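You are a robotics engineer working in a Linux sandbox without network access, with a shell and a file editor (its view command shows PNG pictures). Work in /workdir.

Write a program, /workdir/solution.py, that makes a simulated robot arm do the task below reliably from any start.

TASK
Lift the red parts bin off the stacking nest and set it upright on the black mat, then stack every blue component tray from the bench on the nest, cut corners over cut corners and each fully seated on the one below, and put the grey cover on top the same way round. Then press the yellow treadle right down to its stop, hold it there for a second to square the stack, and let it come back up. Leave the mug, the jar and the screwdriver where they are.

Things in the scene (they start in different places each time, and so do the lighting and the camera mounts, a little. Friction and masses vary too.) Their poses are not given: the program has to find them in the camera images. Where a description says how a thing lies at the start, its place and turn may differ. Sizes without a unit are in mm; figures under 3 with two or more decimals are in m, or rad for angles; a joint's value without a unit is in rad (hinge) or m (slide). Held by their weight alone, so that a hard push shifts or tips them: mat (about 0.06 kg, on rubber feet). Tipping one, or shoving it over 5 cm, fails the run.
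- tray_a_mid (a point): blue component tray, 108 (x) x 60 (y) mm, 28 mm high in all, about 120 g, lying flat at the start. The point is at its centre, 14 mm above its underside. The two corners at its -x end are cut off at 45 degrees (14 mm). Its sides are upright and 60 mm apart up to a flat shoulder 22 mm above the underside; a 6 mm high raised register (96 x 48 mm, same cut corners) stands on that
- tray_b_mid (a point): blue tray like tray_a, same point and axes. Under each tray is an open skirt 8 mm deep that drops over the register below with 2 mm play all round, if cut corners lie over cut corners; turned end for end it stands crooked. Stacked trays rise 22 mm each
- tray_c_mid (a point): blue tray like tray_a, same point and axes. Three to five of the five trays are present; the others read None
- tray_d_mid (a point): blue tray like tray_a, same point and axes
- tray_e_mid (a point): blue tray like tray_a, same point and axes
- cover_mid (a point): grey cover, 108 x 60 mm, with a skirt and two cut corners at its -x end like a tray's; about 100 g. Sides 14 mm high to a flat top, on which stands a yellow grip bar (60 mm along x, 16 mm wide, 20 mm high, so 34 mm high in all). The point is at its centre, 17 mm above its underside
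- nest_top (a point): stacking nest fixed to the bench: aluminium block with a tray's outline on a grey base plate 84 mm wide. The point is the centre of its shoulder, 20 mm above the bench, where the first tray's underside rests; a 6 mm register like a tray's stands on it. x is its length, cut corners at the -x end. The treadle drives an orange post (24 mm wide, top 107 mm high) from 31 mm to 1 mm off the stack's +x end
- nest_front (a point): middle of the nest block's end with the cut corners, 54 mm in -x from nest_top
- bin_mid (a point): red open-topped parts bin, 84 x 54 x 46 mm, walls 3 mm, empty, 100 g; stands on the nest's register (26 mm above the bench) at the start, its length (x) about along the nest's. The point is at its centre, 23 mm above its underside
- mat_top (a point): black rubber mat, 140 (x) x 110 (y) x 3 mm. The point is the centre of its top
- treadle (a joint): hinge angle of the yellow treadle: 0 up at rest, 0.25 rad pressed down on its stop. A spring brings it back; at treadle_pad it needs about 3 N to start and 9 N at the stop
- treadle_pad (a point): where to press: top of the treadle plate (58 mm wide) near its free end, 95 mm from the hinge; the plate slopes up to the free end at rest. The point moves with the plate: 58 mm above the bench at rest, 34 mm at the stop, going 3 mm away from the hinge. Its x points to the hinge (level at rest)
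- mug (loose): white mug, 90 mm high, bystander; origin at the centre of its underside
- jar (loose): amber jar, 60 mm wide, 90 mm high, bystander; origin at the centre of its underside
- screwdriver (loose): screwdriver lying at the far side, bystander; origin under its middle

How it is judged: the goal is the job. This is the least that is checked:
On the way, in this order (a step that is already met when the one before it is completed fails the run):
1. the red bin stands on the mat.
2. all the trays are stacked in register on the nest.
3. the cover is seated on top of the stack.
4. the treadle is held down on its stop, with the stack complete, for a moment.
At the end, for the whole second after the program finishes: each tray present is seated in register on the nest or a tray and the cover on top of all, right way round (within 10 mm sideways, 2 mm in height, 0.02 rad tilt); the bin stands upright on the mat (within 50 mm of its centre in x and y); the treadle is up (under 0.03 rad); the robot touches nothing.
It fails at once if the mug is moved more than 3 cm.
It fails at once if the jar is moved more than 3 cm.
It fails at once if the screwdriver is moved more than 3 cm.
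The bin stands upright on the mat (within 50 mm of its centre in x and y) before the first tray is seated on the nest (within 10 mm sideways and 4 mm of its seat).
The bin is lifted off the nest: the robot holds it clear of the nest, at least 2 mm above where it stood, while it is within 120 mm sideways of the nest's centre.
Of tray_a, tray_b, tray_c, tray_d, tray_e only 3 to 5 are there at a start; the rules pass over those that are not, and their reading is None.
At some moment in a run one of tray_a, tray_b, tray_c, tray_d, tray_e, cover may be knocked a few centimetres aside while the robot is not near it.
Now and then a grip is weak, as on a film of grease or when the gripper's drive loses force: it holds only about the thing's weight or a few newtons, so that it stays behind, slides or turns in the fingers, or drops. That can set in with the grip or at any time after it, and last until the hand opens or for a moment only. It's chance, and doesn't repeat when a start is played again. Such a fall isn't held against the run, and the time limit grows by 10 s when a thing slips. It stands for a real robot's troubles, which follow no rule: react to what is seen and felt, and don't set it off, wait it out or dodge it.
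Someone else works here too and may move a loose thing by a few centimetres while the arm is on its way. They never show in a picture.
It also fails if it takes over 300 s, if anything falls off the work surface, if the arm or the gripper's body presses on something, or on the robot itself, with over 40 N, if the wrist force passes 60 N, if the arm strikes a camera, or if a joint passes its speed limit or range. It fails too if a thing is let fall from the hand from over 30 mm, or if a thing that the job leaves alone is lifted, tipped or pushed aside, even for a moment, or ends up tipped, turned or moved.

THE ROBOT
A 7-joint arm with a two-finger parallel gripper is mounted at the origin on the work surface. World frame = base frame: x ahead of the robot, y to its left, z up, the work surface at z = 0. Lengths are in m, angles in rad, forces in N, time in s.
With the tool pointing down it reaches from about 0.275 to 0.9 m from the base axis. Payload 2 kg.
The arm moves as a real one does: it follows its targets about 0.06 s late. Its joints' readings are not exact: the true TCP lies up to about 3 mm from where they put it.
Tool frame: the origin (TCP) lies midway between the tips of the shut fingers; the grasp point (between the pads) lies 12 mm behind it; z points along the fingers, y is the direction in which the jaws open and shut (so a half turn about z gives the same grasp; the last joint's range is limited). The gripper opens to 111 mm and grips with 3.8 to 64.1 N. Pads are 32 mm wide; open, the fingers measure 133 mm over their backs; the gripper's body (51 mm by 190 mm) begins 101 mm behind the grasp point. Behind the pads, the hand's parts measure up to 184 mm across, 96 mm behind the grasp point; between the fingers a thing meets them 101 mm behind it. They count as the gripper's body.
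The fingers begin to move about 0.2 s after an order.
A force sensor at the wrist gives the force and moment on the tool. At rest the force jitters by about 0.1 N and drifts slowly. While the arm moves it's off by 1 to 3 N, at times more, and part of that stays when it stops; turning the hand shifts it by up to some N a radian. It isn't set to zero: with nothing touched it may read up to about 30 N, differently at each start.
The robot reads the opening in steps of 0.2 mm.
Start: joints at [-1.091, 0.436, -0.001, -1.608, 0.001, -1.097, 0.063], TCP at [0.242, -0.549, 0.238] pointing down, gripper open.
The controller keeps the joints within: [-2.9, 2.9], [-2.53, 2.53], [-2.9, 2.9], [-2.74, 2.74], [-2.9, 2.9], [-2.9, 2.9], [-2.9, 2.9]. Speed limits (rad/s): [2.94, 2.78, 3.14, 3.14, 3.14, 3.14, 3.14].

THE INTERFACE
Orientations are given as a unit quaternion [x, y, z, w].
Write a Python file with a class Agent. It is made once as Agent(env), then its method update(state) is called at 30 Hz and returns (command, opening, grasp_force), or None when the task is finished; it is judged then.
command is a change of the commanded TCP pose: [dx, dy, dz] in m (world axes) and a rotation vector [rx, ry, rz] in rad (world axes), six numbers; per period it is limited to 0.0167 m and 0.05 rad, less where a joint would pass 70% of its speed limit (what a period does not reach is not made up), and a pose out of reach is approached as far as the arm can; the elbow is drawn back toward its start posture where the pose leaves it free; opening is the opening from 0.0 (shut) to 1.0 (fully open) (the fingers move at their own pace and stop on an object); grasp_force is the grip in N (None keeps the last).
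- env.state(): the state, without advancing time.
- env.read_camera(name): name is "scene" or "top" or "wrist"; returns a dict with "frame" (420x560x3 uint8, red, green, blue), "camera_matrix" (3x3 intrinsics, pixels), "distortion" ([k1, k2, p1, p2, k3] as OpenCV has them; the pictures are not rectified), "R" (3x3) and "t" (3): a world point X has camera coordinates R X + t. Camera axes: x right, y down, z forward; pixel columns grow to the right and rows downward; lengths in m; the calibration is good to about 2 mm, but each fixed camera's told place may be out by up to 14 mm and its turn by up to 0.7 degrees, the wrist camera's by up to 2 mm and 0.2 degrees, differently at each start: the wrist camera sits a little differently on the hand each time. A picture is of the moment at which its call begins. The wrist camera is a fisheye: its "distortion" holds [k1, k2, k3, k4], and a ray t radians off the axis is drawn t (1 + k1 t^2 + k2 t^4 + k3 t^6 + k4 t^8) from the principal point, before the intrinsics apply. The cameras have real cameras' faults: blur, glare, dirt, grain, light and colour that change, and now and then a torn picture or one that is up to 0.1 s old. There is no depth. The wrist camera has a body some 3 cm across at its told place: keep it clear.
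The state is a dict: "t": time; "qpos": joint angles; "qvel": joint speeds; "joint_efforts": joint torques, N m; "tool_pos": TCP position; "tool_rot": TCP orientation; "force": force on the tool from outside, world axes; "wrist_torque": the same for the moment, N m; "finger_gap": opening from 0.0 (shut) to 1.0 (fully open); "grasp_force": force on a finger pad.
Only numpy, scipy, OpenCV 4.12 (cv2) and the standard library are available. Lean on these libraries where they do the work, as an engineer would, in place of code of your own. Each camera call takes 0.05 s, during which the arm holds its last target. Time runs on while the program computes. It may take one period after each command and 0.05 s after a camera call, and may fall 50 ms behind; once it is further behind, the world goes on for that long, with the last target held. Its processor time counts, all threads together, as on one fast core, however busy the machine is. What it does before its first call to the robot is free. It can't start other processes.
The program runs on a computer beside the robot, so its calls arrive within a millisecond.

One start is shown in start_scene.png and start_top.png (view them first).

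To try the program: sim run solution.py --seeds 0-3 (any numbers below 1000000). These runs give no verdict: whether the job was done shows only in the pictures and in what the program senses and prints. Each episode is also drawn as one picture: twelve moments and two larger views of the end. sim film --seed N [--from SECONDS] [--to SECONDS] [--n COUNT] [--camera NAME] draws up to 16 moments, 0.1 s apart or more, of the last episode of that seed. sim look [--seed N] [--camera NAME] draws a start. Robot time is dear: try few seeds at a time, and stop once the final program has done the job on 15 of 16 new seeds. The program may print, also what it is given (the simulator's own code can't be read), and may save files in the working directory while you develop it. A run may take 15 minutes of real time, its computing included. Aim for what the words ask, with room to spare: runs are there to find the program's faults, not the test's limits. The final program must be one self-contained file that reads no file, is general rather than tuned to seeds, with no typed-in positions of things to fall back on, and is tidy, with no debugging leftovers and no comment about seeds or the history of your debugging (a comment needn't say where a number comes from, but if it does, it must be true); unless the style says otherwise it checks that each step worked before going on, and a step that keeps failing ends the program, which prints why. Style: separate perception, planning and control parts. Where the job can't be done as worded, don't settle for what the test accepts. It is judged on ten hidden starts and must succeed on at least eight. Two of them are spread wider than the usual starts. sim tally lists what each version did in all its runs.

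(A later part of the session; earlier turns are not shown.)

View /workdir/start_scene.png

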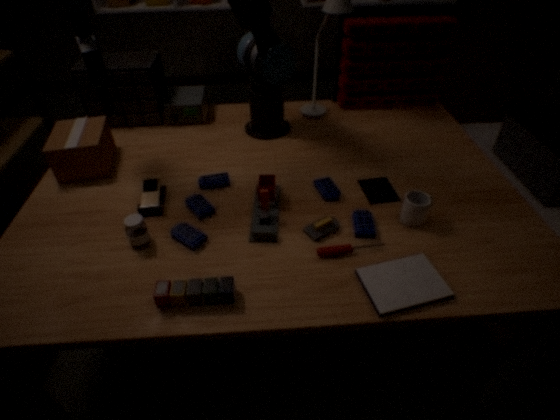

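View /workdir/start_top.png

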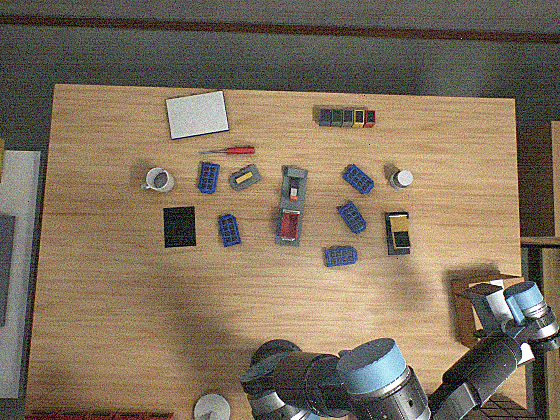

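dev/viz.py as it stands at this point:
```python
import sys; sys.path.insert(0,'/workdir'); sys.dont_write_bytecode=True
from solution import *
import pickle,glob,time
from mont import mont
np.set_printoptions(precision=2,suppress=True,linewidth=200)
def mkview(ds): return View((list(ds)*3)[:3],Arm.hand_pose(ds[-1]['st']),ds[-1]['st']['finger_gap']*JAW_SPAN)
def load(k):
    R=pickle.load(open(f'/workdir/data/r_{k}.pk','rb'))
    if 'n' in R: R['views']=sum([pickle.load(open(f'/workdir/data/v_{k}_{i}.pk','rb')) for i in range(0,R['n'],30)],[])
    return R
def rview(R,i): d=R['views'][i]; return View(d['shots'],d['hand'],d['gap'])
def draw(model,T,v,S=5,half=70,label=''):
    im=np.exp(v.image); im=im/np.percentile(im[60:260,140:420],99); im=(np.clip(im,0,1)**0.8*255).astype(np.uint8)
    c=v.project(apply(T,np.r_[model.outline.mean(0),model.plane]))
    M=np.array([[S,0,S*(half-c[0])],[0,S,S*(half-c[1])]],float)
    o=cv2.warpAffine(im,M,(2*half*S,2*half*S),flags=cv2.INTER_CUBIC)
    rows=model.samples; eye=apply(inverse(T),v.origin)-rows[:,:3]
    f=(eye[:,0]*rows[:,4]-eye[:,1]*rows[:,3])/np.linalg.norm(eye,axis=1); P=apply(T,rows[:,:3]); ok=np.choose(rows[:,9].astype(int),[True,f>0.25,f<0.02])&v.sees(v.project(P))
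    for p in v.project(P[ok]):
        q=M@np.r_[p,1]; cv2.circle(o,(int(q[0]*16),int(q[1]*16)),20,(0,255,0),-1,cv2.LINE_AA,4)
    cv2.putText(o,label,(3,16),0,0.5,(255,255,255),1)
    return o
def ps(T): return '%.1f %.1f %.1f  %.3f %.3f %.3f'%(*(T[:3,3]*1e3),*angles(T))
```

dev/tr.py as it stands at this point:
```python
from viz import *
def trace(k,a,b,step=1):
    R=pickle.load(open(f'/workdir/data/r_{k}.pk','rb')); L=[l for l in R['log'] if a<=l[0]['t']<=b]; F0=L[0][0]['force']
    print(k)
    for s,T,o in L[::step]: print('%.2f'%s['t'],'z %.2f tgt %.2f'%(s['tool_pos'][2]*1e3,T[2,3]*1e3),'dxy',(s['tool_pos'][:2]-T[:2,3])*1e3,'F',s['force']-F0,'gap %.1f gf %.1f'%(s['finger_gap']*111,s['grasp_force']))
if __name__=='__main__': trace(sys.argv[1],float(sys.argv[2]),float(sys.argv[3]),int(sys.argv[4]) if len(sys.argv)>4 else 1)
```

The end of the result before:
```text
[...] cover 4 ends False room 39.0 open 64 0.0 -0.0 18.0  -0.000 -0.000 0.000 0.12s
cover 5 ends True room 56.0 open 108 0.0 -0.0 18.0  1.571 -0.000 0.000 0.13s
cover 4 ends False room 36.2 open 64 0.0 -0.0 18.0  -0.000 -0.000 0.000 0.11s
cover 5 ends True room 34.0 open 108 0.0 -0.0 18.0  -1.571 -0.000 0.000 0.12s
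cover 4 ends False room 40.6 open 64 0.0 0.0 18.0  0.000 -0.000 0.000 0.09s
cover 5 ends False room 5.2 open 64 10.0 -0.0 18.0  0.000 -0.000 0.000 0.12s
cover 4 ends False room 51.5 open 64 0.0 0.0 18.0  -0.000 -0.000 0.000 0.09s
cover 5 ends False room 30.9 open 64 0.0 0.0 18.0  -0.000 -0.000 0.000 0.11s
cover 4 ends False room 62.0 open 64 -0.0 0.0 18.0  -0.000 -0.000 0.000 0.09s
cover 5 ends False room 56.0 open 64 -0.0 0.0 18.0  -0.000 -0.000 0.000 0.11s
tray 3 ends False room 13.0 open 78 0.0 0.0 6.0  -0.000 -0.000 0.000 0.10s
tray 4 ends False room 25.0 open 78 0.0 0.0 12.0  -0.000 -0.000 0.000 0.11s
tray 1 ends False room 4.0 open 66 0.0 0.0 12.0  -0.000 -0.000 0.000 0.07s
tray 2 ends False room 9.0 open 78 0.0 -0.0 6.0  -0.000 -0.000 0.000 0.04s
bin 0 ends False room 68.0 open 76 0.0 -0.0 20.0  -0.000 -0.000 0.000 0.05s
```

```bash
cd /workdir; cat > dev/go.sh <<'E'
#!/bin/bash
cd /workdir; N=dev/recorded${TAG}.py; cat solution.py ${EXTRA:-/dev/null} dev/hook.py > $N; sim run $N --seeds $1
E
cat > dev/ends.py <<'E'


# ---- development only: force the grip by the ends once for each kind of part ----
_fp = Job.find_part; _done = set()
def _find(self, model):
    t = yield from _fp(self, model)
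    if model not in _done: _done.add(model); t.misses = 1
    return t
Job.find_part = _find
E
mv data/r_*.txt data/old/; rm -f data/v_66869*; (TAG=_i EXTRA=dev/inject.py dev/go.sh 22 > /tmp/o1 2>&1 &  TAG=_e EXTRA=dev/ends.py dev/go.sh 7 > /tmp/o2 2>&1 & dev/go.sh 5,30 > /tmp/o3 2>&1; wait); cat /tmp/o1 /tmp/o2 /tmp/o3
```

```text
seed 22: ran (196.45 s, 2.95 s of it while the program computed)
  peaks (forces smoothed over 0.04 s; joint_speed as a share of its limit): {'wrist_N': 41.58, 'joint_speed': 0.36}
  printed:
       7.0 s  found 3 trays
      18.0 s  INJECT drop of bin at 84 mm, z 61
      18.9 s  could not move the bin to the mat: the hand ran into something
      45.4 s  the bin stands on the mat
      66.2 s  tray seated at level 1
      80.8 s  INJECT drop of tray at 104 mm, z 67
      81.4 s  could not stack the next part: it slipped out of the fingers
     116.5 s  tray seated at level 2
     128.3 s  INJECT drop of tray at 3 mm, z 94
     128.8 s  could not stack the next part: it slipped out of the fingers
     146.8 s  tray seated at level 3
     168.7 s  INJECT drop of cover at 57 mm, z 122
     169.2 s  could not stack the next part: it slipped out of the fingers
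     175.8 s  could not stack the next part: the cover has moved
     179.0 s  could not stack the next part: the cover has moved
     182.2 s  could not stack the next part: the cover has moved
     185.3 s  could not stack the next part: the cover has moved
     188.5 s  could not stack the next part: the cover has moved
     191.7 s  could not stack the next part: the cover has moved
     194.8 s  could not stack the next part: the cover has moved
     194.8 s  giving up: could not stack the next part in 8 tries
    record 45093
seed 22 drawn, picture: /workdir/pics/film_19_22.png
1 run
seed 7: ran (171.35 s, 2.03 s of it while the program computed)
  peaks (forces smoothed over 0.04 s; joint_speed as a share of its limit): {'wrist_N': 32.02, 'joint_speed': 0.35}; upsets: ['tray_d knocked at 33.3 s']
  printed:
       7.0 s  found 3 trays
      41.2 s  the bin stands on the mat
      79.6 s  tray seated at level 1
     100.0 s  tray seated at level 2
     117.0 s  tray seated at level 3
     155.2 s  cover seated at level 4
     167.8 s  treadle held on its stop with 17 N
     169.8 s  done
    record 28939
seed 7 drawn, picture: /workdir/pics/film_20_7.png
1 run
seed 5: ran (174.71 s, 2.42 s of it while the program computed)
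  peaks (forces smoothed over 0.04 s; joint_speed as a share of its limit): {'wrist_N': 25.11, 'joint_speed': 0.33}; upsets: ['cover knocked at 61.9 s']
  printed:
       7.0 s  found 5 trays
      25.9 s  the bin stands on the mat
      66.1 s  tray seated at level 1
      84.3 s  tray seated at level 2
     101.3 s  tray seated at level 3
     120.8 s  tray seated at level 4
     139.5 s  tray seated at level 5
     157.8 s  cover seated at level 6
     171.0 s  treadle held on its stop with 18 N
     173.1 s  done
    record 24374
seed 30: ran (149.06 s, 2.06 s of it while the program computed)
  peaks (forces smoothed over 0.04 s; joint_speed as a share of its limit): {'wrist_N': 18.68, 'joint_speed': 0.31}
  printed:
       7.0 s  found 4 trays
      26.7 s  the bin stands on the mat
      50.2 s  tray seated at level 1
      67.4 s  tray seated at level 2
      85.8 s  tray seated at level 3
     107.6 s  tray seated at level 4
     132.2 s  cover seated at level 5
     145.2 s  treadle held on its stop with 18 N
     147.3 s  done
    record 23192
seed 5 drawn, picture: /workdir/pics/film_22_5.png
seed 30 drawn, picture: /workdir/pics/film_22_30.png
2 run
```

```bash
cd /workdir; sed -n '/INJECT drop of bin/,/ 45.4/p;/ 80.8/,/116.5/p;/168.7/,/182.2/p' data/r_45093.txt | cut -c1-100; cd dev; python3 tr.py 45093 18.1 19.1 1 | cut -c1-110; python3 - <<'E'
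from viz import *
import re
R=load(45093); txt=open('../data/r_45093.txt').read()
iv=int(re.search(r'v(\d+) could not stack the next part: the cover has moved',txt)[1])
mont([R['views'][i]['shots'][0]['frame'][60:300,170:430].repeat(2,0).repeat(2,1) for i in (iv-2,iv-1,iv)],3)
for k in (45093,28939,24374):
    R=pickle.load(open(f'/workdir/data/r_{k}.pk','rb')); F=np.array([l[0]['force'] for l in R['log']]); t=np.array([l[0]['t'] for l in R['log']]); n=np.linalg.norm(F-np.median(F,0),axis=1)
    print(k,[(round(t[i],1),round(n[i])) for i in range(1,len(n)-1) if n[i]>24 and n[i]>=n[i-1] and n[i]>n[i+1]], 'q7',max(abs(l[0]['qpos'][6]) for l in R['log']))
E
```

View /tmp/a.png

```text
  18.0 v6 INJECT drop of bin at 84 mm, z 61   [nest 584.7 41.2 -2.0  0.066 -0.000 -0.000 s0.49]
  18.9 v6 could not move the bin to the mat: the hand ran into something   [nest 584.7 41.2 -2.0  0.
  19.2 v6   route h 60 n 1
  22.1 v6   lower -> 12.96
  25.3 v7   detect bin 418.4 1.5 -0.1  1.657 -0.000 -0.000 s0.90
  34.4 v9   held bin 0.0 -0.5 -20.6  0.002 -0.000 0.000 s0.91
  34.4 v9   route h 60 n 1
  38.7 v10   held bin 0.0 -0.3 -19.1  -0.003 0.000 -0.000 s0.94
  38.7 v10   detect mat 583.8 -266.6 -1.1  3.051 0.000 -0.000 s0.98
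  38.7 v10   route h 60 n 1
  43.8 v10   lower -> -0.01
  45.4 v11   fit_resting bin 585.0 -267.1 4.7  -0.080 -0.000 -0.000 s0.93
  80.8 v22 INJECT drop of tray at 104 mm, z 67   [nest 579.4 40.7 1.0  0.067 -0.000 -0.000 s0.85]
  81.4 v22 could not stack the next part: it slipped out of the fingers   [nest 579.4 40.7 1.0  0.06
  84.3 v23   detect tray 580.2 39.2 22.3  0.064 -0.000 -0.000 s0.92
  84.3 v23   fit_resting tray 580.2 39.2 21.1  0.064 -0.000 -0.000 s0.90
  84.3 v23   detect tray 580.2 39.2 26.4  0.064 0.000 -0.000 s0.86
  84.3 v23   fit_resting tray 580.2 39.2 21.1  0.064 -0.000 -0.000 s0.90
  84.3 v23   register 0.7 -1.2 1.1  -0.003 0.000 0.000 s0.90 -> True
  86.1 v24   detect tray 425.9 -141.8 0.5  -3.110 -0.000 0.000 s0.96
  92.1 v26   held tray 0.1 -0.4 -5.8  -3.141 0.000 0.000 s0.95
  92.1 v26   route h 18 n 1
  94.9 v26   lower -> 0.52
 100.7 v27   detect tray 419.4 -136.4 0.2  -2.534 -0.000 0.000 s0.96
 106.8 v29   held tray -1.0 -0.6 -7.0  0.002 -0.000 0.000 s0.93
 106.8 v29   route h 47 n 1
 111.4 v30   held tray -1.0 -0.5 -6.7  0.002 -0.000 0.000 s0.97
 111.4 v30   register -0.1 -1.1 1.0  -0.001 -0.000 0.000 s0.84 -> True
 114.8 v30   lower -> 1.02
 116.5 v31   fit_resting tray 579.4 40.4 42.5  0.067 -0.000 -0.000 s0.87
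 168.7 v48 INJECT drop of cover at 57 mm, z 122   [nest 579.4 40.7 1.0  0.067 -0.000 -0.000 s0.85]
 169.2 v48 could not stack the next part: it slipped out of the fingers   [nest 579.4 40.7 1.0  0.06
 172.0 v49   detect cover 580.4 40.6 88.3  0.069 -0.009 0.012 s0.65
 172.0 v49   fit_resting cover 580.2 40.4 88.0  0.070 -0.000 0.000 s0.65
 172.0 v49   detect cover 580.4 40.6 88.3  0.069 -0.009 0.012 s0.65
 172.0 v49   fit_resting cover 580.2 40.4 88.0  0.070 -0.000 0.000 s0.65
 172.0 v49   detect cover 580.3 40.4 88.9  0.070 -0.000 0.000 s0.67
 172.0 v49   fit_resting cover 580.2 40.4 88.1  0.070 -0.000 0.000 s0.65
 173.8 v50   fit_resting cover 580.5 40.4 89.1  0.073 -0.000 0.000 s0.67
 173.8 v50   detect cover 581.0 40.7 91.0  0.071 -0.029 0.012 s0.75
 173.8 v50   fit_resting cover 580.5 40.4 89.3  0.073 -0.000 0.000 s0.68
 175.8 v51 could not stack the next part: the cover has moved   [nest 579.4 40.7 1.0  0.067 -0.000 -
 177.2 v52   fit_resting cover 580.7 40.4 89.6  0.073 -0.000 0.000 s0.71
 179.0 v53 could not stack the next part: the cover has moved   [nest 579.4 40.7 1.0  0.067 -0.000 -
 180.4 v54   fit_resting cover 580.6 40.4 89.2  0.073 -0.000 0.000 s0.70
 180.4 v54   detect cover 580.6 40.4 89.6  0.073 -0.000 0.000 s0.71
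 180.4 v54   fit_resting cover 580.6 40.4 89.3  0.073 -0.000 0.000 s0.70
 182.2 v55 could not stack the next part: the cover has moved   [nest 579.4 40.7 1.0  0.067 -0.000 -
45093
18.12 z 61.05 tgt 60.86 dxy [-0.07  6.91] F [0. 0. 0.] gap 53.8 gf 35.0
18.15 z 61.05 tgt 60.86 dxy [-0.07  6.92] F [0.05 0.21 0.82] gap 53.8 gf 35.0
18.18 z 61.04 tgt 60.86 dxy [-0.06  6.92] F [-0.23  0.39  1.09] gap 53.8 gf 35.0
18.22 z 61.07 tgt 60.86 dxy [-0.03  6.9 ] F [0.48 0.14 1.85] gap 56.0 gf 0.0
18.25 z 61.10 tgt 60.86 dxy [0.04 6.9 ] F [-0.    1.18  2.69] gap 57.5 gf 1.2
18.28 z 61.14 tgt 60.86 dxy [0.13 6.9 ] F [0.54 1.   1.17] gap 58.1 gf 0.0
18.32 z 61.17 tgt 60.86 dxy [0.17 6.92] F [0.99 1.31 0.79] gap 58.5 gf 0.0
18.35 z 61.18 tgt 60.86 dxy [0.19 6.86] F [1.56 1.19 1.14] gap 58.7 gf 0.0
18.38 z 61.18 tgt 60.86 dxy [0.19 6.66] F [2.1  1.44 0.92] gap 58.7 gf 0.0
18.42 z 61.17 tgt 60.86 dxy [0.19 6.28] F [1.36 0.84 1.63] gap 58.9 gf 0.0
18.45 z 61.15 tgt 60.86 dxy [0.22 5.75] F [ 2.06 -0.3   2.88] gap 55.6 gf 0.1
18.48 z 61.13 tgt 60.86 dxy [0.15 5.19] F [1.96 1.04 4.58] gap 54.0 gf 63.0
18.52 z 61.13 tgt 60.86 dxy [0.16 4.62] F [1.63 0.53 4.88] gap 54.0 gf 63.0
18.55 z 61.13 tgt 60.86 dxy [0.22 4.08] F [1.71 1.22 4.91] gap 54.0 gf 63.0
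18.58 z 61.12 tgt 60.86 dxy [0.26 3.59] F [1.35 1.39 5.38] gap 54.0 gf 63.0
18.62 z 61.12 tgt 60.86 dxy [0.29 3.16] F [0.87 1.48 5.13] gap 54.0 gf 63.0
18.65 z 61.12 tgt 60.86 dxy [0.3  2.75] F [1.01 1.13 4.32] gap 54.0 gf 63.0
18.68 z 61.12 tgt 60.86 dxy [0.32 2.35] F [0.73 0.96 5.  ] gap 54.0 gf 63.0
18.72 z 61.12 tgt 60.86 dxy [0.32 1.94] F [1.13 1.37 4.65] gap 54.0 gf 63.0
18.75 z 61.14 tgt 60.86 dxy [0.28 1.36] F [1.47 1.   1.96] gap 54.0 gf 63.0
18.78 z 61.14 tgt 60.86 dxy [0.12 0.65] F [1.63 0.5  1.87] gap 54.0 gf 63.0
18.82 z 61.09 tgt 60.86 dxy [-0.06 -0.04] F [1.15 2.32 9.42] gap 54.0 gf 63.0
18.85 z 61.05 tgt 60.86 dxy [-0.06 -0.36] F [-0.01  4.62 16.45] gap 54.0 gf 62.9
18.88 z 61.06 tgt 60.86 dxy [-0.03 -0.37] F [-0.94  4.09 15.66] gap 54.0 gf 62.9
18.92 z 61.12 tgt 60.86 dxy [ 0.12 -0.38] F [-0.69  1.9   9.23] gap 54.0 gf 63.0
18.95 z 61.14 tgt 60.86 dxy [ 0.15 -0.36] F [-0.61  1.3   8.38] gap 54.0 gf 63.0
18.98 z 61.13 tgt 60.86 dxy [ 0.15 -0.36] F [-0.65  0.95  9.69] gap 54.0 gf 63.0
19.02 z 61.14 tgt 60.86 dxy [ 0.16 -0.36] F [-0.43  0.83  8.79] gap 54.0 gf 63.0
19.05 z 61.15 tgt 60.86 dxy [ 0.16 -0.35] F [-0.34  0.84  8.27] gap 54.0 gf 63.0
19.08 z 61.15 tgt 60.86 dxy [ 0.16 -0.35] F [-0.2   0.94  8.14] gap 54.0 gf 63.0
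45093 [(np.float64(22.1), 60), (np.float64(94.9), 34)] q7 2.4058692194858486
28939 [(np.float64(20.1), 53), (np.float64(39.6), 28)] q7 2.3796804962535125
24374 [(np.float64(45.4), 32), (np.float64(82.5), 29)] q7 2.361977816647375
```

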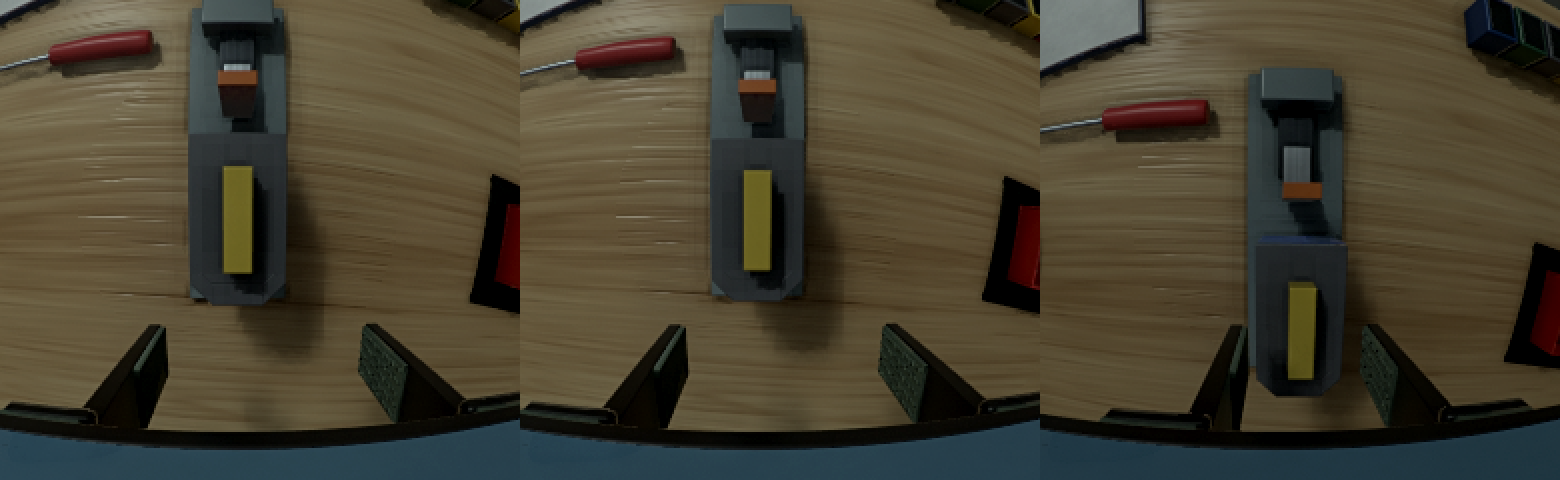

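```bash
cd /workdir && wc -l solution.py && sed -n 1,480p solution.py
```

```bash
cd /workdir && sed -n 480,900p solution.py
```

```bash
cd /workdir && sed -n 900,1400p solution.py
```

```bash
cd /workdir && ls dev data | head -80; cat dev/go.sh dev/hook.py dev/inject.py dev/ed.py dev/viz.py dev/tr.py; sim tally
```

```text
1355 solution.py
"""Clear the nest, stack the trays and the cover on it, and press the treadle.

Perception  finds things in the wrist camera's pictures by matching known shapes.
Planning    chooses grips, carrying routes and free spots among the things found.
Control     moves the arm smoothly and stops on contact.
Job         orders the steps, checks each one and repeats those that fail.

A pose is a 4x4 matrix. A thing's origin is the centre of its underside. The hand's frame is
the tool frame turned so that its z, like a thing's, points up when the fingers point down.
"""
from collections import deque
from dataclasses import dataclass
from functools import cached_property
from itertools import product

import cv2
import numpy as np
from scipy import fft
from scipy.linalg import block_diag
from scipy.optimize import linear_sum_assignment
from scipy.spatial.transform import Rotation

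cv2.setNumThreads(1)

MM = 1e-3
RATE = 30
JAW_SPAN = 111 * MM
FINGER_WIDTH, FINGER_THICKNESS, FINGER_LENGTH = 32 * MM, 11 * MM, 108 * MM
NEST_SHOULDER, REGISTER, TRAY_RISE = 20 * MM, 6 * MM, 22 * MM
PAD_AT_REST, PAD_AT_STOP = 58 * MM, 34 * MM
FEWEST_TRAYS, MOST_TRAYS = 3, 5
SEARCH_AREA = np.array([[0.22, -0.66], [0.86, 0.66]])


# ------------------------------------------------------------------------------------------
# Geometry
# ------------------------------------------------------------------------------------------

def pose(x=0.0, y=0.0, z=0.0, yaw=0.0, pitch=0.0, roll=0.0):
    T = np.eye(4)
    T[:3, :3] = Rotation.from_euler("ZYX", [yaw, pitch, roll]).as_matrix()
    T[:3, 3] = x, y, z
    return T


def angles(T):
    """Yaw, pitch and roll of a pose."""
    return np.array([np.arctan2(T[1, 0], T[0, 0]), -np.arcsin(np.clip(T[2, 0], -1, 1)),
                     np.arctan2(T[2, 1], T[2, 2])])


def tilt(T):
    return np.arccos(np.clip(T[2, 2], -1, 1))


def inverse(T):
    return np.linalg.inv(T)


def apply(T, points):
    return points @ T[:3, :3].T + T[:3, 3]


def difference(A, B):
    """Shift and rotation vector, in world axes, that take pose B to pose A."""
    return np.r_[A[:3, 3] - B[:3, 3], Rotation.from_matrix(A[:3, :3] @ B[:3, :3].T).as_rotvec()]


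def moved(T, step):
    """A pose after a shift and a rotation vector in world axes."""
    out = T.copy()
    out[:3, 3] += step[:3]
    out[:3, :3] = Rotation.from_rotvec(step[3:]).as_matrix() @ T[:3, :3]
    return out


def raised(T, dz):
    return pose(z=dz) @ T


def level_at(T, z):
    """A level pose over T at height z."""
    return pose(T[0, 3], T[1, 3], z, angles(T)[0])


def apart(A, B):
    """Sideways distance between two poses."""
    return np.linalg.norm(A[:2, 3] - B[:2, 3])


def wrap(angle):
    return (angle + np.pi) % (2 * np.pi) - np.pi


def box(x0, x1, half_width):
    w = half_width
    return np.array([[x1, -w], [x1, w], [x0, w], [x0, -w]], float)


def disc(radius):
    a = np.linspace(0, 2 * np.pi, 16, endpoint=False)
    return radius * np.c_[np.cos(a), np.sin(a)]


def footprint(T, polygon):
    return polygon @ T[:2, :2].T + T[:2, 3]


def separation(a, b):
    """Gap between two convex polygons along their best side normal; negative if they overlap."""
    sides = np.vstack([np.roll(a, -1, 0) - a, np.roll(b, -1, 0) - b])
    normals = sides[:, ::-1] * [1, -1] / np.linalg.norm(sides, axis=1, keepdims=True)
    p, q = a @ normals.T, b @ normals.T
    return max((q.min(0) - p.max(0)).max(), (p.min(0) - q.max(0)).max())


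HALF_TURN, QUARTER_TURN = pose(yaw=np.pi), pose(yaw=np.pi / 2)


# ------------------------------------------------------------------------------------------
# Perception
# ------------------------------------------------------------------------------------------

# Contrast across an edge (inside less outside), as weights on log red, green and blue.
BLUER = np.array([-1.0, 0.0, 1.0])
REDDER = np.array([1.2, -0.75, 0.0])
YELLOWER = np.array([0.5, 0.5, -1.0])
DARKER = np.array([-0.4, -0.4, -0.2])
LESS_BLUE = np.array([0.3, 0.0, -1.0])
ANY = np.zeros(3)

# Kinds of edge: on an upward face, at the foot of a side, at the top of a side.
LINE, FOOT, BROW = range(3)

# Log colour to brightness and two colour differences. Brightness counts less, for shadows.
OPPONENT = np.array([[0.2, 0.2, 0.2], [-0.8, 0.0, 0.8], [0.5, -1.0, 0.5]], np.float32)
WOOD, BLUE, YELLOW, RED = (185, 150, 105), (50, 75, 150), (200, 175, 55), (150, 38, 42)
BLACK, SLATE, GREY, WHITE = (45, 45, 45), (60, 62, 75), (110, 112, 108), (200, 200, 195)
PALE_YELLOW = (225, 195, 110)      # glossy paint that may be mirroring a lamp

PLAN_PIXEL = 4 * MM
SURE_FIT, GOOD_FIT, FAIR_FIT = 0.7, 0.55, 0.4

# How far a fit may be expected to stray from its start, along and about the thing's own axes.
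FLAT = np.array([0.05, 0.05, 1.5 * MM, 0.0005, 0.0005, 0.5])
LEVEL = np.array([0.05, 0.05, 10 * MM, 0.0005, 0.0005, 0.5])
PITCHING = np.array([0.05, 0.05, 10 * MM, 0.0005, 0.1, 0.5])
FREE = np.array([0.05, 0.05, 10 * MM, 0.1, 0.1, 0.5])


def log_colour(rgb):
    return np.log(np.asarray(rgb, np.float32) + 12)


class Model:
    """Shape and colour of a thing: edges to fit and a top view to search for. Built in mm."""

    def __init__(self, name, outline, height, plane, period=np.pi):
        self.name = name
        self.outline = outline * MM
        self.height = height * MM
        self.plane = plane * MM     # height at which the top view is matched
        self.period = period        # turn after which the top view nearly repeats
        self.patches = []
        self.groups = 0
        # One row per edge point: place, direction, contrast, kind, group.
        self.samples = np.empty((0, 11))

    def paint(self, polygon, colour):
        self.patches.append((polygon * MM, colour))
        return self

    def lines(self, polygons, z, contrast, frame=np.eye(4)):
        """Add anticlockwise outlines that lie on an upward face."""
        for polygon in polygons:
            self._add_edges(polygon, z, LINE, contrast, frame)
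        self.groups += 1
        return self

    def prism(self, polygon, bottom, top, contrast):
        """Add a prism's silhouette: the foot of sides facing the camera, the top of the others."""
        self._add_edges(polygon, bottom, FOOT, contrast, np.eye(4))
        self._add_edges(polygon, top, BROW, contrast, np.eye(4))
        self.groups += 1
        return self

    def _add_edges(self, polygon, z, kind, contrast, frame):
        for a, b in zip(polygon, np.roll(polygon, -1, 0)):
            length = np.linalg.norm(b - a)
            along, count = (b - a) / length, max(int(length / 4) - 1, 1)
            places = 2 + (np.arange(count) + 0.5) * (length - 4) / count
            rows = [np.r_[apply(frame, np.r_[a + s * along, z] * MM), frame[:3, :2] @ along,
                          contrast, kind, self.groups] for s in places]
            self.samples = np.vstack([self.samples, rows])

    @cached_property
    def templates(self):
        """(yaw, zero-mean top view on bare bench, its mask) for each turn of the model."""
        fine, margin = PLAN_PIXEL / 4, 10 * MM
        radius = np.linalg.norm(self.outline, axis=1).max() + margin
        size = 2 * int(np.ceil(radius / PLAN_PIXEL)) + 1
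        out = []
        for yaw in np.arange(0, self.period - 0.01, np.pi / 18):
            image = np.full((4 * size, 4 * size, 3), log_colour(WOOD))
            mask = np.zeros(image.shape[:2], np.uint8)
            for polygon, colour in self.patches:
                corners = [np.int32(footprint(pose(yaw=yaw), polygon) / fine + 2 * size)]
                cv2.fillPoly(image, corners, log_colour(colour).tolist())
                cv2.fillPoly(mask, corners, 1)
                cv2.polylines(mask, corners, True, 1, int(2 * margin / fine))
            mask = np.float32(mask[2::4, 2::4])
            image = cv2.resize(image, (size, size), interpolation=cv2.INTER_AREA) @ OPPONENT.T
            image = cv2.GaussianBlur(image, (0, 0), 0.7)
            image = (image - image[mask > 0].mean(0)).transpose(2, 0, 1) * mask
            out.append((yaw, image / np.linalg.norm(image), mask))
        return out


CUT_OUTLINE = np.array([[54, -30], [54, 30], [-40, 30], [-54, 16], [-54, -16], [-40, -30]], float)


def tray_model():
    pockets = [box(-8.2, 8.2, 8.2) + [x, y]
               for x in 1.0 + 20.6 * np.arange(-1.5, 2) for y in (-10.5, 10.5)]
    model = Model("tray", CUT_OUTLINE, 28, 24).paint(CUT_OUTLINE, BLUE)
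    for pocket in pockets:
        model.paint(pocket, SLATE)
    return model.prism(CUT_OUTLINE, 0, 22, BLUER).lines(pockets, 28, LESS_BLUE)


def cover_model():
    bar = box(-30, 30, 8)
    model = Model("cover", CUT_OUTLINE, 34, 22).paint(CUT_OUTLINE, GREY).paint(bar, YELLOW)
    return model.prism(CUT_OUTLINE, 0, 14, BLUER).prism(bar, 14, 34, YELLOWER)


def bin_model():
    walls = box(-42, 42, 27)
    model = Model("bin", walls, 46, 30).paint(walls * 1.25, GREY).paint(walls, RED)
    return model.prism(walls, 0, 46, REDDER)


def mat_model():
    sheet = box(-70, 70, 55)
    return Model("mat", sheet, 3, 3).paint(sheet, BLACK).prism(sheet, 0, 3, DARKER)


def nest_model():
    plate = box(-70, 205, 42)
    return Model("nest", plate, 10, 10).prism(plate, 0, 10, BLUER).lines([CUT_OUTLINE], 20, ANY)


def treadle_model():
    """The origin is on the bench under the pad; the plate slopes down toward the hinge."""
    slope, plate, tread = pose(z=PAD_AT_REST, pitch=0.25), box(-20, 92, 29.5), box(-16, 38, 24.5)
    model = Model("treadle", box(-25, 112, 40), 65, 50, 2 * np.pi)
    model.paint(box(-18, 104, 35), BLACK).paint(plate, PALE_YELLOW).paint(tread, BLACK)
    return model.lines([plate], 0, ANY, slope).lines([tread], 0, DARKER, slope)


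def bystander_models():
    mug = Model("mug", disc(42), 90, 90, 0.1).paint(disc(38), WHITE).paint(disc(33), (150, 150, 145))
    jar = Model("jar", disc(33), 90, 90, 0.1).paint(disc(28), WHITE)
    screwdriver = Model("screwdriver", box(-52, 150, 16), 28, 14, 2 * np.pi)
    screwdriver.paint(box(50, 145, 2.5), GREY).paint(box(-51, 51, 14), RED)
    return (mug.prism(disc(38), 0, 90, BLUER), jar.lines([disc(27.5)], 90, ANY),
            screwdriver.lines([box(-51, 51, 14)], 14, REDDER))


TRAY, COVER, BIN = tray_model(), cover_model(), bin_model()
MAT, NEST, TREADLE = mat_model(), nest_model(), treadle_model()
BYSTANDERS = bystander_models()


@dataclass(eq=False)
class Thing:
    model: Model
    pose: np.ndarray
    score: float = 0.0      # share of its visible edges found where the pose puts them
    misses: int = 0         # grips on it that have failed

    @property
    def footprint(self):
        return footprint(self.pose, self.model.outline)

    @property
    def top(self):
        return (self.model.outline @ self.pose[2, :2]).max() + self.pose[2, 3] + self.model.height


class View:
    """A wrist picture, the median of three frames, with its calibration."""

    ROWS = 300      # the rows below these show only the gripper

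    def __init__(self, shots, hand, gap):
        logs = [log_colour(shot["frame"][:self.ROWS]) for shot in shots]
        a, b, c = [image - image[60:260:4, 140:420:4].mean((0, 1)) for image in logs]
        self.image = np.maximum(np.minimum(a, b), np.minimum(np.maximum(a, b), c))
        self.K, self.k, self.R, self.t = [
            np.asarray(shots[1][key]) for key in ("camera_matrix", "distortion", "R", "t")]
        self.origin = -self.R.T @ self.t
        self.hand = hand
        self.clear = np.zeros(self.image.shape[:2], np.uint8)
        cv2.circle(self.clear, np.int32(self.K[:2, 2]).tolist(), 250, 1, -1)
        self.blank(hand, [-0.023, -0.098, 0.113], [0.023, 0.098, 0.19])
        inner, outer, side = gap / 2, gap / 2 + FINGER_THICKNESS + 2 * MM, FINGER_WIDTH / 2 + MM
        self.blank(hand, [-side, inner, 0], [side, outer, 0.113])
        self.blank(hand, [-side, -outer, 0], [side, -inner, 0.113])

    def blank(self, T, low, high):
        """Mark as hidden what lies behind a box, given by two corners in frame T."""
        ring = np.array([[0, 0], [1, 0], [1, 1], [0, 1], [0, 0]])
        ring = np.vstack([np.linspace(a, b, 8) for a, b in zip(ring, ring[1:])])
        for axis in range(3):
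            for side in (0, 1):
                face = low + np.insert(ring, axis, side, 1) * np.subtract(high, low)
                cv2.fillPoly(self.clear, [np.int32(np.round(self.project(apply(T, face))))], 0)

    def project(self, points):
        X = points @ self.R.T + self.t
        r = np.hypot(X[..., 0], X[..., 1]) + 1e-12
        t = np.arctan2(r, X[..., 2])
        scale = t * np.polyval(np.r_[self.k[::-1], 1], t * t) / r
        return X[..., :2] * scale[..., None] * self.K.diagonal()[:2] + self.K[:2, 2]

    def sees(self, pixels):
        """Which pixels show the scene and not the hand."""
        grid = np.float32(pixels.reshape(len(pixels), -1, 2))
        return cv2.remap(self.clear, grid, None, cv2.INTER_NEAREST).reshape(pixels.shape[:-1]) > 0

    def sample(self, pixels):
        return cv2.remap(self.image, np.float32(pixels), None, cv2.INTER_CUBIC,
                         borderMode=cv2.BORDER_REPLICATE)


def plan_view(views, low, shape, z):
    """The plane at height z seen from above, each spot taken mostly from the nearest view."""
    rows, columns = np.indices(shape) * PLAN_PIXEL
    points = np.dstack([low[0] + columns, low[1] + rows, np.full(shape, z)])
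    total, weights = 0, 1e-7
    for view in views:
        pixels = view.project(points)
        steepness = (view.origin[2] - z) ** 2 / ((points - view.origin) ** 2).sum(2)
        weight = view.sees(pixels) * steepness ** 8
        image = view.sample(pixels)
        if weight.any():
            image -= np.median(image[weight > 0.05 * weight.max()][::3], 0)
        total, weights = total + weight[..., None] * image, weights + weight[..., None]
    return cv2.GaussianBlur(np.float32(total / weights) @ OPPONENT.T, (0, 0), 0.7)


def candidates(model, views, area, base, count):
    """Up to `count` (pose, match), best first, at which the model's top view matches.

    The match is the normalised cross-correlation under the template's mask, computed by FFT.
    """
    radius = model.templates[0][2].shape[0] // 2
    columns, rows = np.ceil((area[1] - area[0]) / PLAN_PIXEL).astype(int)
    shape = [fft.next_fast_len(n + 2 * radius, True) for n in (rows, columns)]
    image = plan_view(views, area[0] - radius * PLAN_PIXEL, shape, base + model.plane)
    spectra = fft.rfft2(np.dstack([image, (image ** 2).sum(2)]).transpose(2, 0, 1))
    matches = []
    for _, template, mask in model.templates:
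        kernels = np.conj(fft.rfft2(np.concatenate([template, mask[None]]), shape))
        overlap = fft.irfft2((spectra[:3] * kernels[:3]).sum(0), shape)[:rows, :columns]
        sums = fft.irfft2(spectra * kernels[3], shape)[:, :rows, :columns]
        spread = sums[3] - (sums[:3] ** 2).sum(0) / mask.sum()
        matches.append(overlap / np.sqrt(np.maximum(spread, 0) + 0.002 * mask.sum()))
    match, turn = np.max(matches, 0), np.argmax(matches, 0)
    found = []
    while len(found) < count and match.max() > 0.42:
        row, column = np.unravel_index(match.argmax(), match.shape)
        x, y = area[0] + PLAN_PIXEL * np.array([column, row])
        found.append((pose(x, y, base, model.templates[turn[row, column]][0]), match[row, column]))
        cv2.circle(match, (int(column), int(row)), 9, 0, -1)
    return found


def measure_edges(model, T, view, reach):
    """Look `reach` pixels to either side of each visible model edge for its image.

    Each row: pixels moved per step of the pose (6), pixels off, edge strength, group.
    """
    rows = model.samples
    eye = apply(inverse(T), view.origin) - rows[:, :3]
    facing = (eye[:, 0] * rows[:, 4] - eye[:, 1] * rows[:, 3]) / np.linalg.norm(eye, axis=1)
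    points = apply(T, rows[:, :3])
    pixels = view.project(points)
    # A side seen at a grazing angle mirrors the bench, so neither of its edges can be trusted.
    usable = np.choose(rows[:, 9].astype(int), [True, facing > 0.25, facing < 0.02])
    visible = usable & view.sees(pixels)
    if not visible.any():
        return np.empty((0, 9))
    rows, points, pixels = rows[visible], points[visible], pixels[visible]
    gradient = np.stack([view.project(points + 1e-5 * axis) - pixels for axis in np.eye(3)], 2) / 1e-5
    along = np.einsum("nij,nj->ni", gradient, rows[:, 3:6] @ T[:3, :3].T)
    along /= np.linalg.norm(along, axis=1, keepdims=True)
    outward = np.c_[-along[:, 1], along[:, 0]]

    steps = np.arange(-reach - 1.5, reach + 1.6, 0.5)
    across = pixels[:, None] + steps[:, None] * outward[:, None]
    profile = sum(view.sample(across + s * along[:, None]) for s in (-1, 0, 1)) / 3
    change, contrast, steps = profile[:, :-4] - profile[:, 4:], rows[:, 6:9], steps[3:-3]
    strength = np.where(contrast.any(1)[:, None], np.einsum("nsc,nc->ns", change, contrast),
                        np.linalg.norm(change, axis=2) / 2)
    before, middle, after = strength[:, :-2], strength[:, 1:-1], strength[:, 2:]
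    merit = middle * ((middle >= before) & (middle > after)) * np.exp(-0.5 * (steps / reach) ** 2)
    peak = np.arange(len(rows)), merit.argmax(1)
    curve = np.minimum(before[peak] - 2 * middle[peak] + after[peak], -1e-6)
    offset = steps[peak[1]] + np.clip(0.25 * (before[peak] - after[peak]) / curve, -0.25, 0.25)

    normal = np.einsum("ni,nij->nj", outward, gradient)
    return np.c_[normal, np.cross(points - T[:3, 3], normal), offset,
                 np.clip((merit[peak] - 0.04) / 0.08, 0, 1), rows[:, 10]]


def fit(model, start, views, play=FLAT, reaches=(5, 4, 3, 2, 1.5, 1.5)):
    """Move the model from its start until its edges lie on the views' (robust Gauss-Newton).

    Blur and glare make outlines look a little larger or smaller, which would pass for a change
    of height, so each group of edges has a swell, in pixels, that is fitted along with the pose.
    """
    axes = np.kron(np.eye(2), start[:3, :3])
    prior = block_diag(axes / play ** 2 @ axes.T, np.eye(model.groups) / 0.3 ** 2)
    T = start
    for reach in reaches:
        found = np.vstack([measure_edges(model, T, view, reach) for view in views])
        offset, strength, group = found[:, 6:].T
        member = np.eye(model.groups)[group.astype(int)]
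        J = np.c_[found[:, :6], member]
        step, pull = np.zeros(len(prior)), prior[:, :6] @ difference(start, T)
        for scale in (reach / 2, reach / 3, reach / 4):
            weight = strength / (1 + ((offset - J @ step) / scale) ** 2) / (reach / 3) ** 2
            step = np.linalg.solve(J.T * weight @ J + prior, J.T @ (weight * offset) + pull)
        T = moved(T, step[:6])
    hit = strength * np.exp(-0.5 * ((offset - J[:, :6] @ step[:6]) / 0.6) ** 2)
    return Thing(model, T, float(np.mean(hit @ member / np.maximum(member.sum(0), 12))))


def best(things):
    return max(things, key=lambda thing: thing.score)


def nearest_views(views, T):
    return sorted(views, key=lambda view: np.linalg.norm(view.origin - T[:3, 3]))[:2]


def fit_either_way(model, start, views, play=FLAT):
    """Fit a thing whose ends look nearly alike, both ways round."""
    first = fit(model, start, views, play)
    second = fit(model, first.pose @ HALF_TURN, views, play, (3, 2, 1.5, 1.5))
    if second.score < first.score:
        return first
    return best([second, fit(model, second.pose @ HALF_TURN, views, play, (2, 1.5, 1.5))])


def level_play(model):
    """The bin's outline alone is too poor a gauge of its height to overrule what is expected."""
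    return FLAT if model is BIN else LEVEL


def fit_resting(model, start, views):
    """Fit a thing at an uncertain height, taking it as level unless a tilt fits much better."""
    level = fit_either_way(model, level_at(start, start[2, 3]), views, level_play(model))
    tilted = fit_either_way(model, start, views, FREE)
    return tilted if tilted.score > level.score + 0.08 and tilt(tilted.pose) > 0.05 else level


def fit_leaning(model, flat, views):
    """Fit a thing that may lean or lie on another, from its apparent pose when taken as flat."""
    eye, centre = views[0].origin, apply(flat, np.array([0, 0, model.plane]))
    trials = []
    for rise, pitch, roll in [(10, 0, 0), (28, 0, 0), (12, 0.22, 0), (12, -0.22, 0),
                              (10, 0, 0.35), (10, 0, -0.35), (18, 0, 0.65), (18, 0, -0.65)]:
        seen = centre + (eye - centre) * rise * MM / (eye[2] - centre[2])
        start = pose(*seen, angles(flat)[0], pitch, roll) @ pose(z=-model.plane)
        trials.append(fit(model, start, views, FREE, (5, 4, 3, 2)))
    return fit_either_way(model, best(trials).pose, views, FREE)
```

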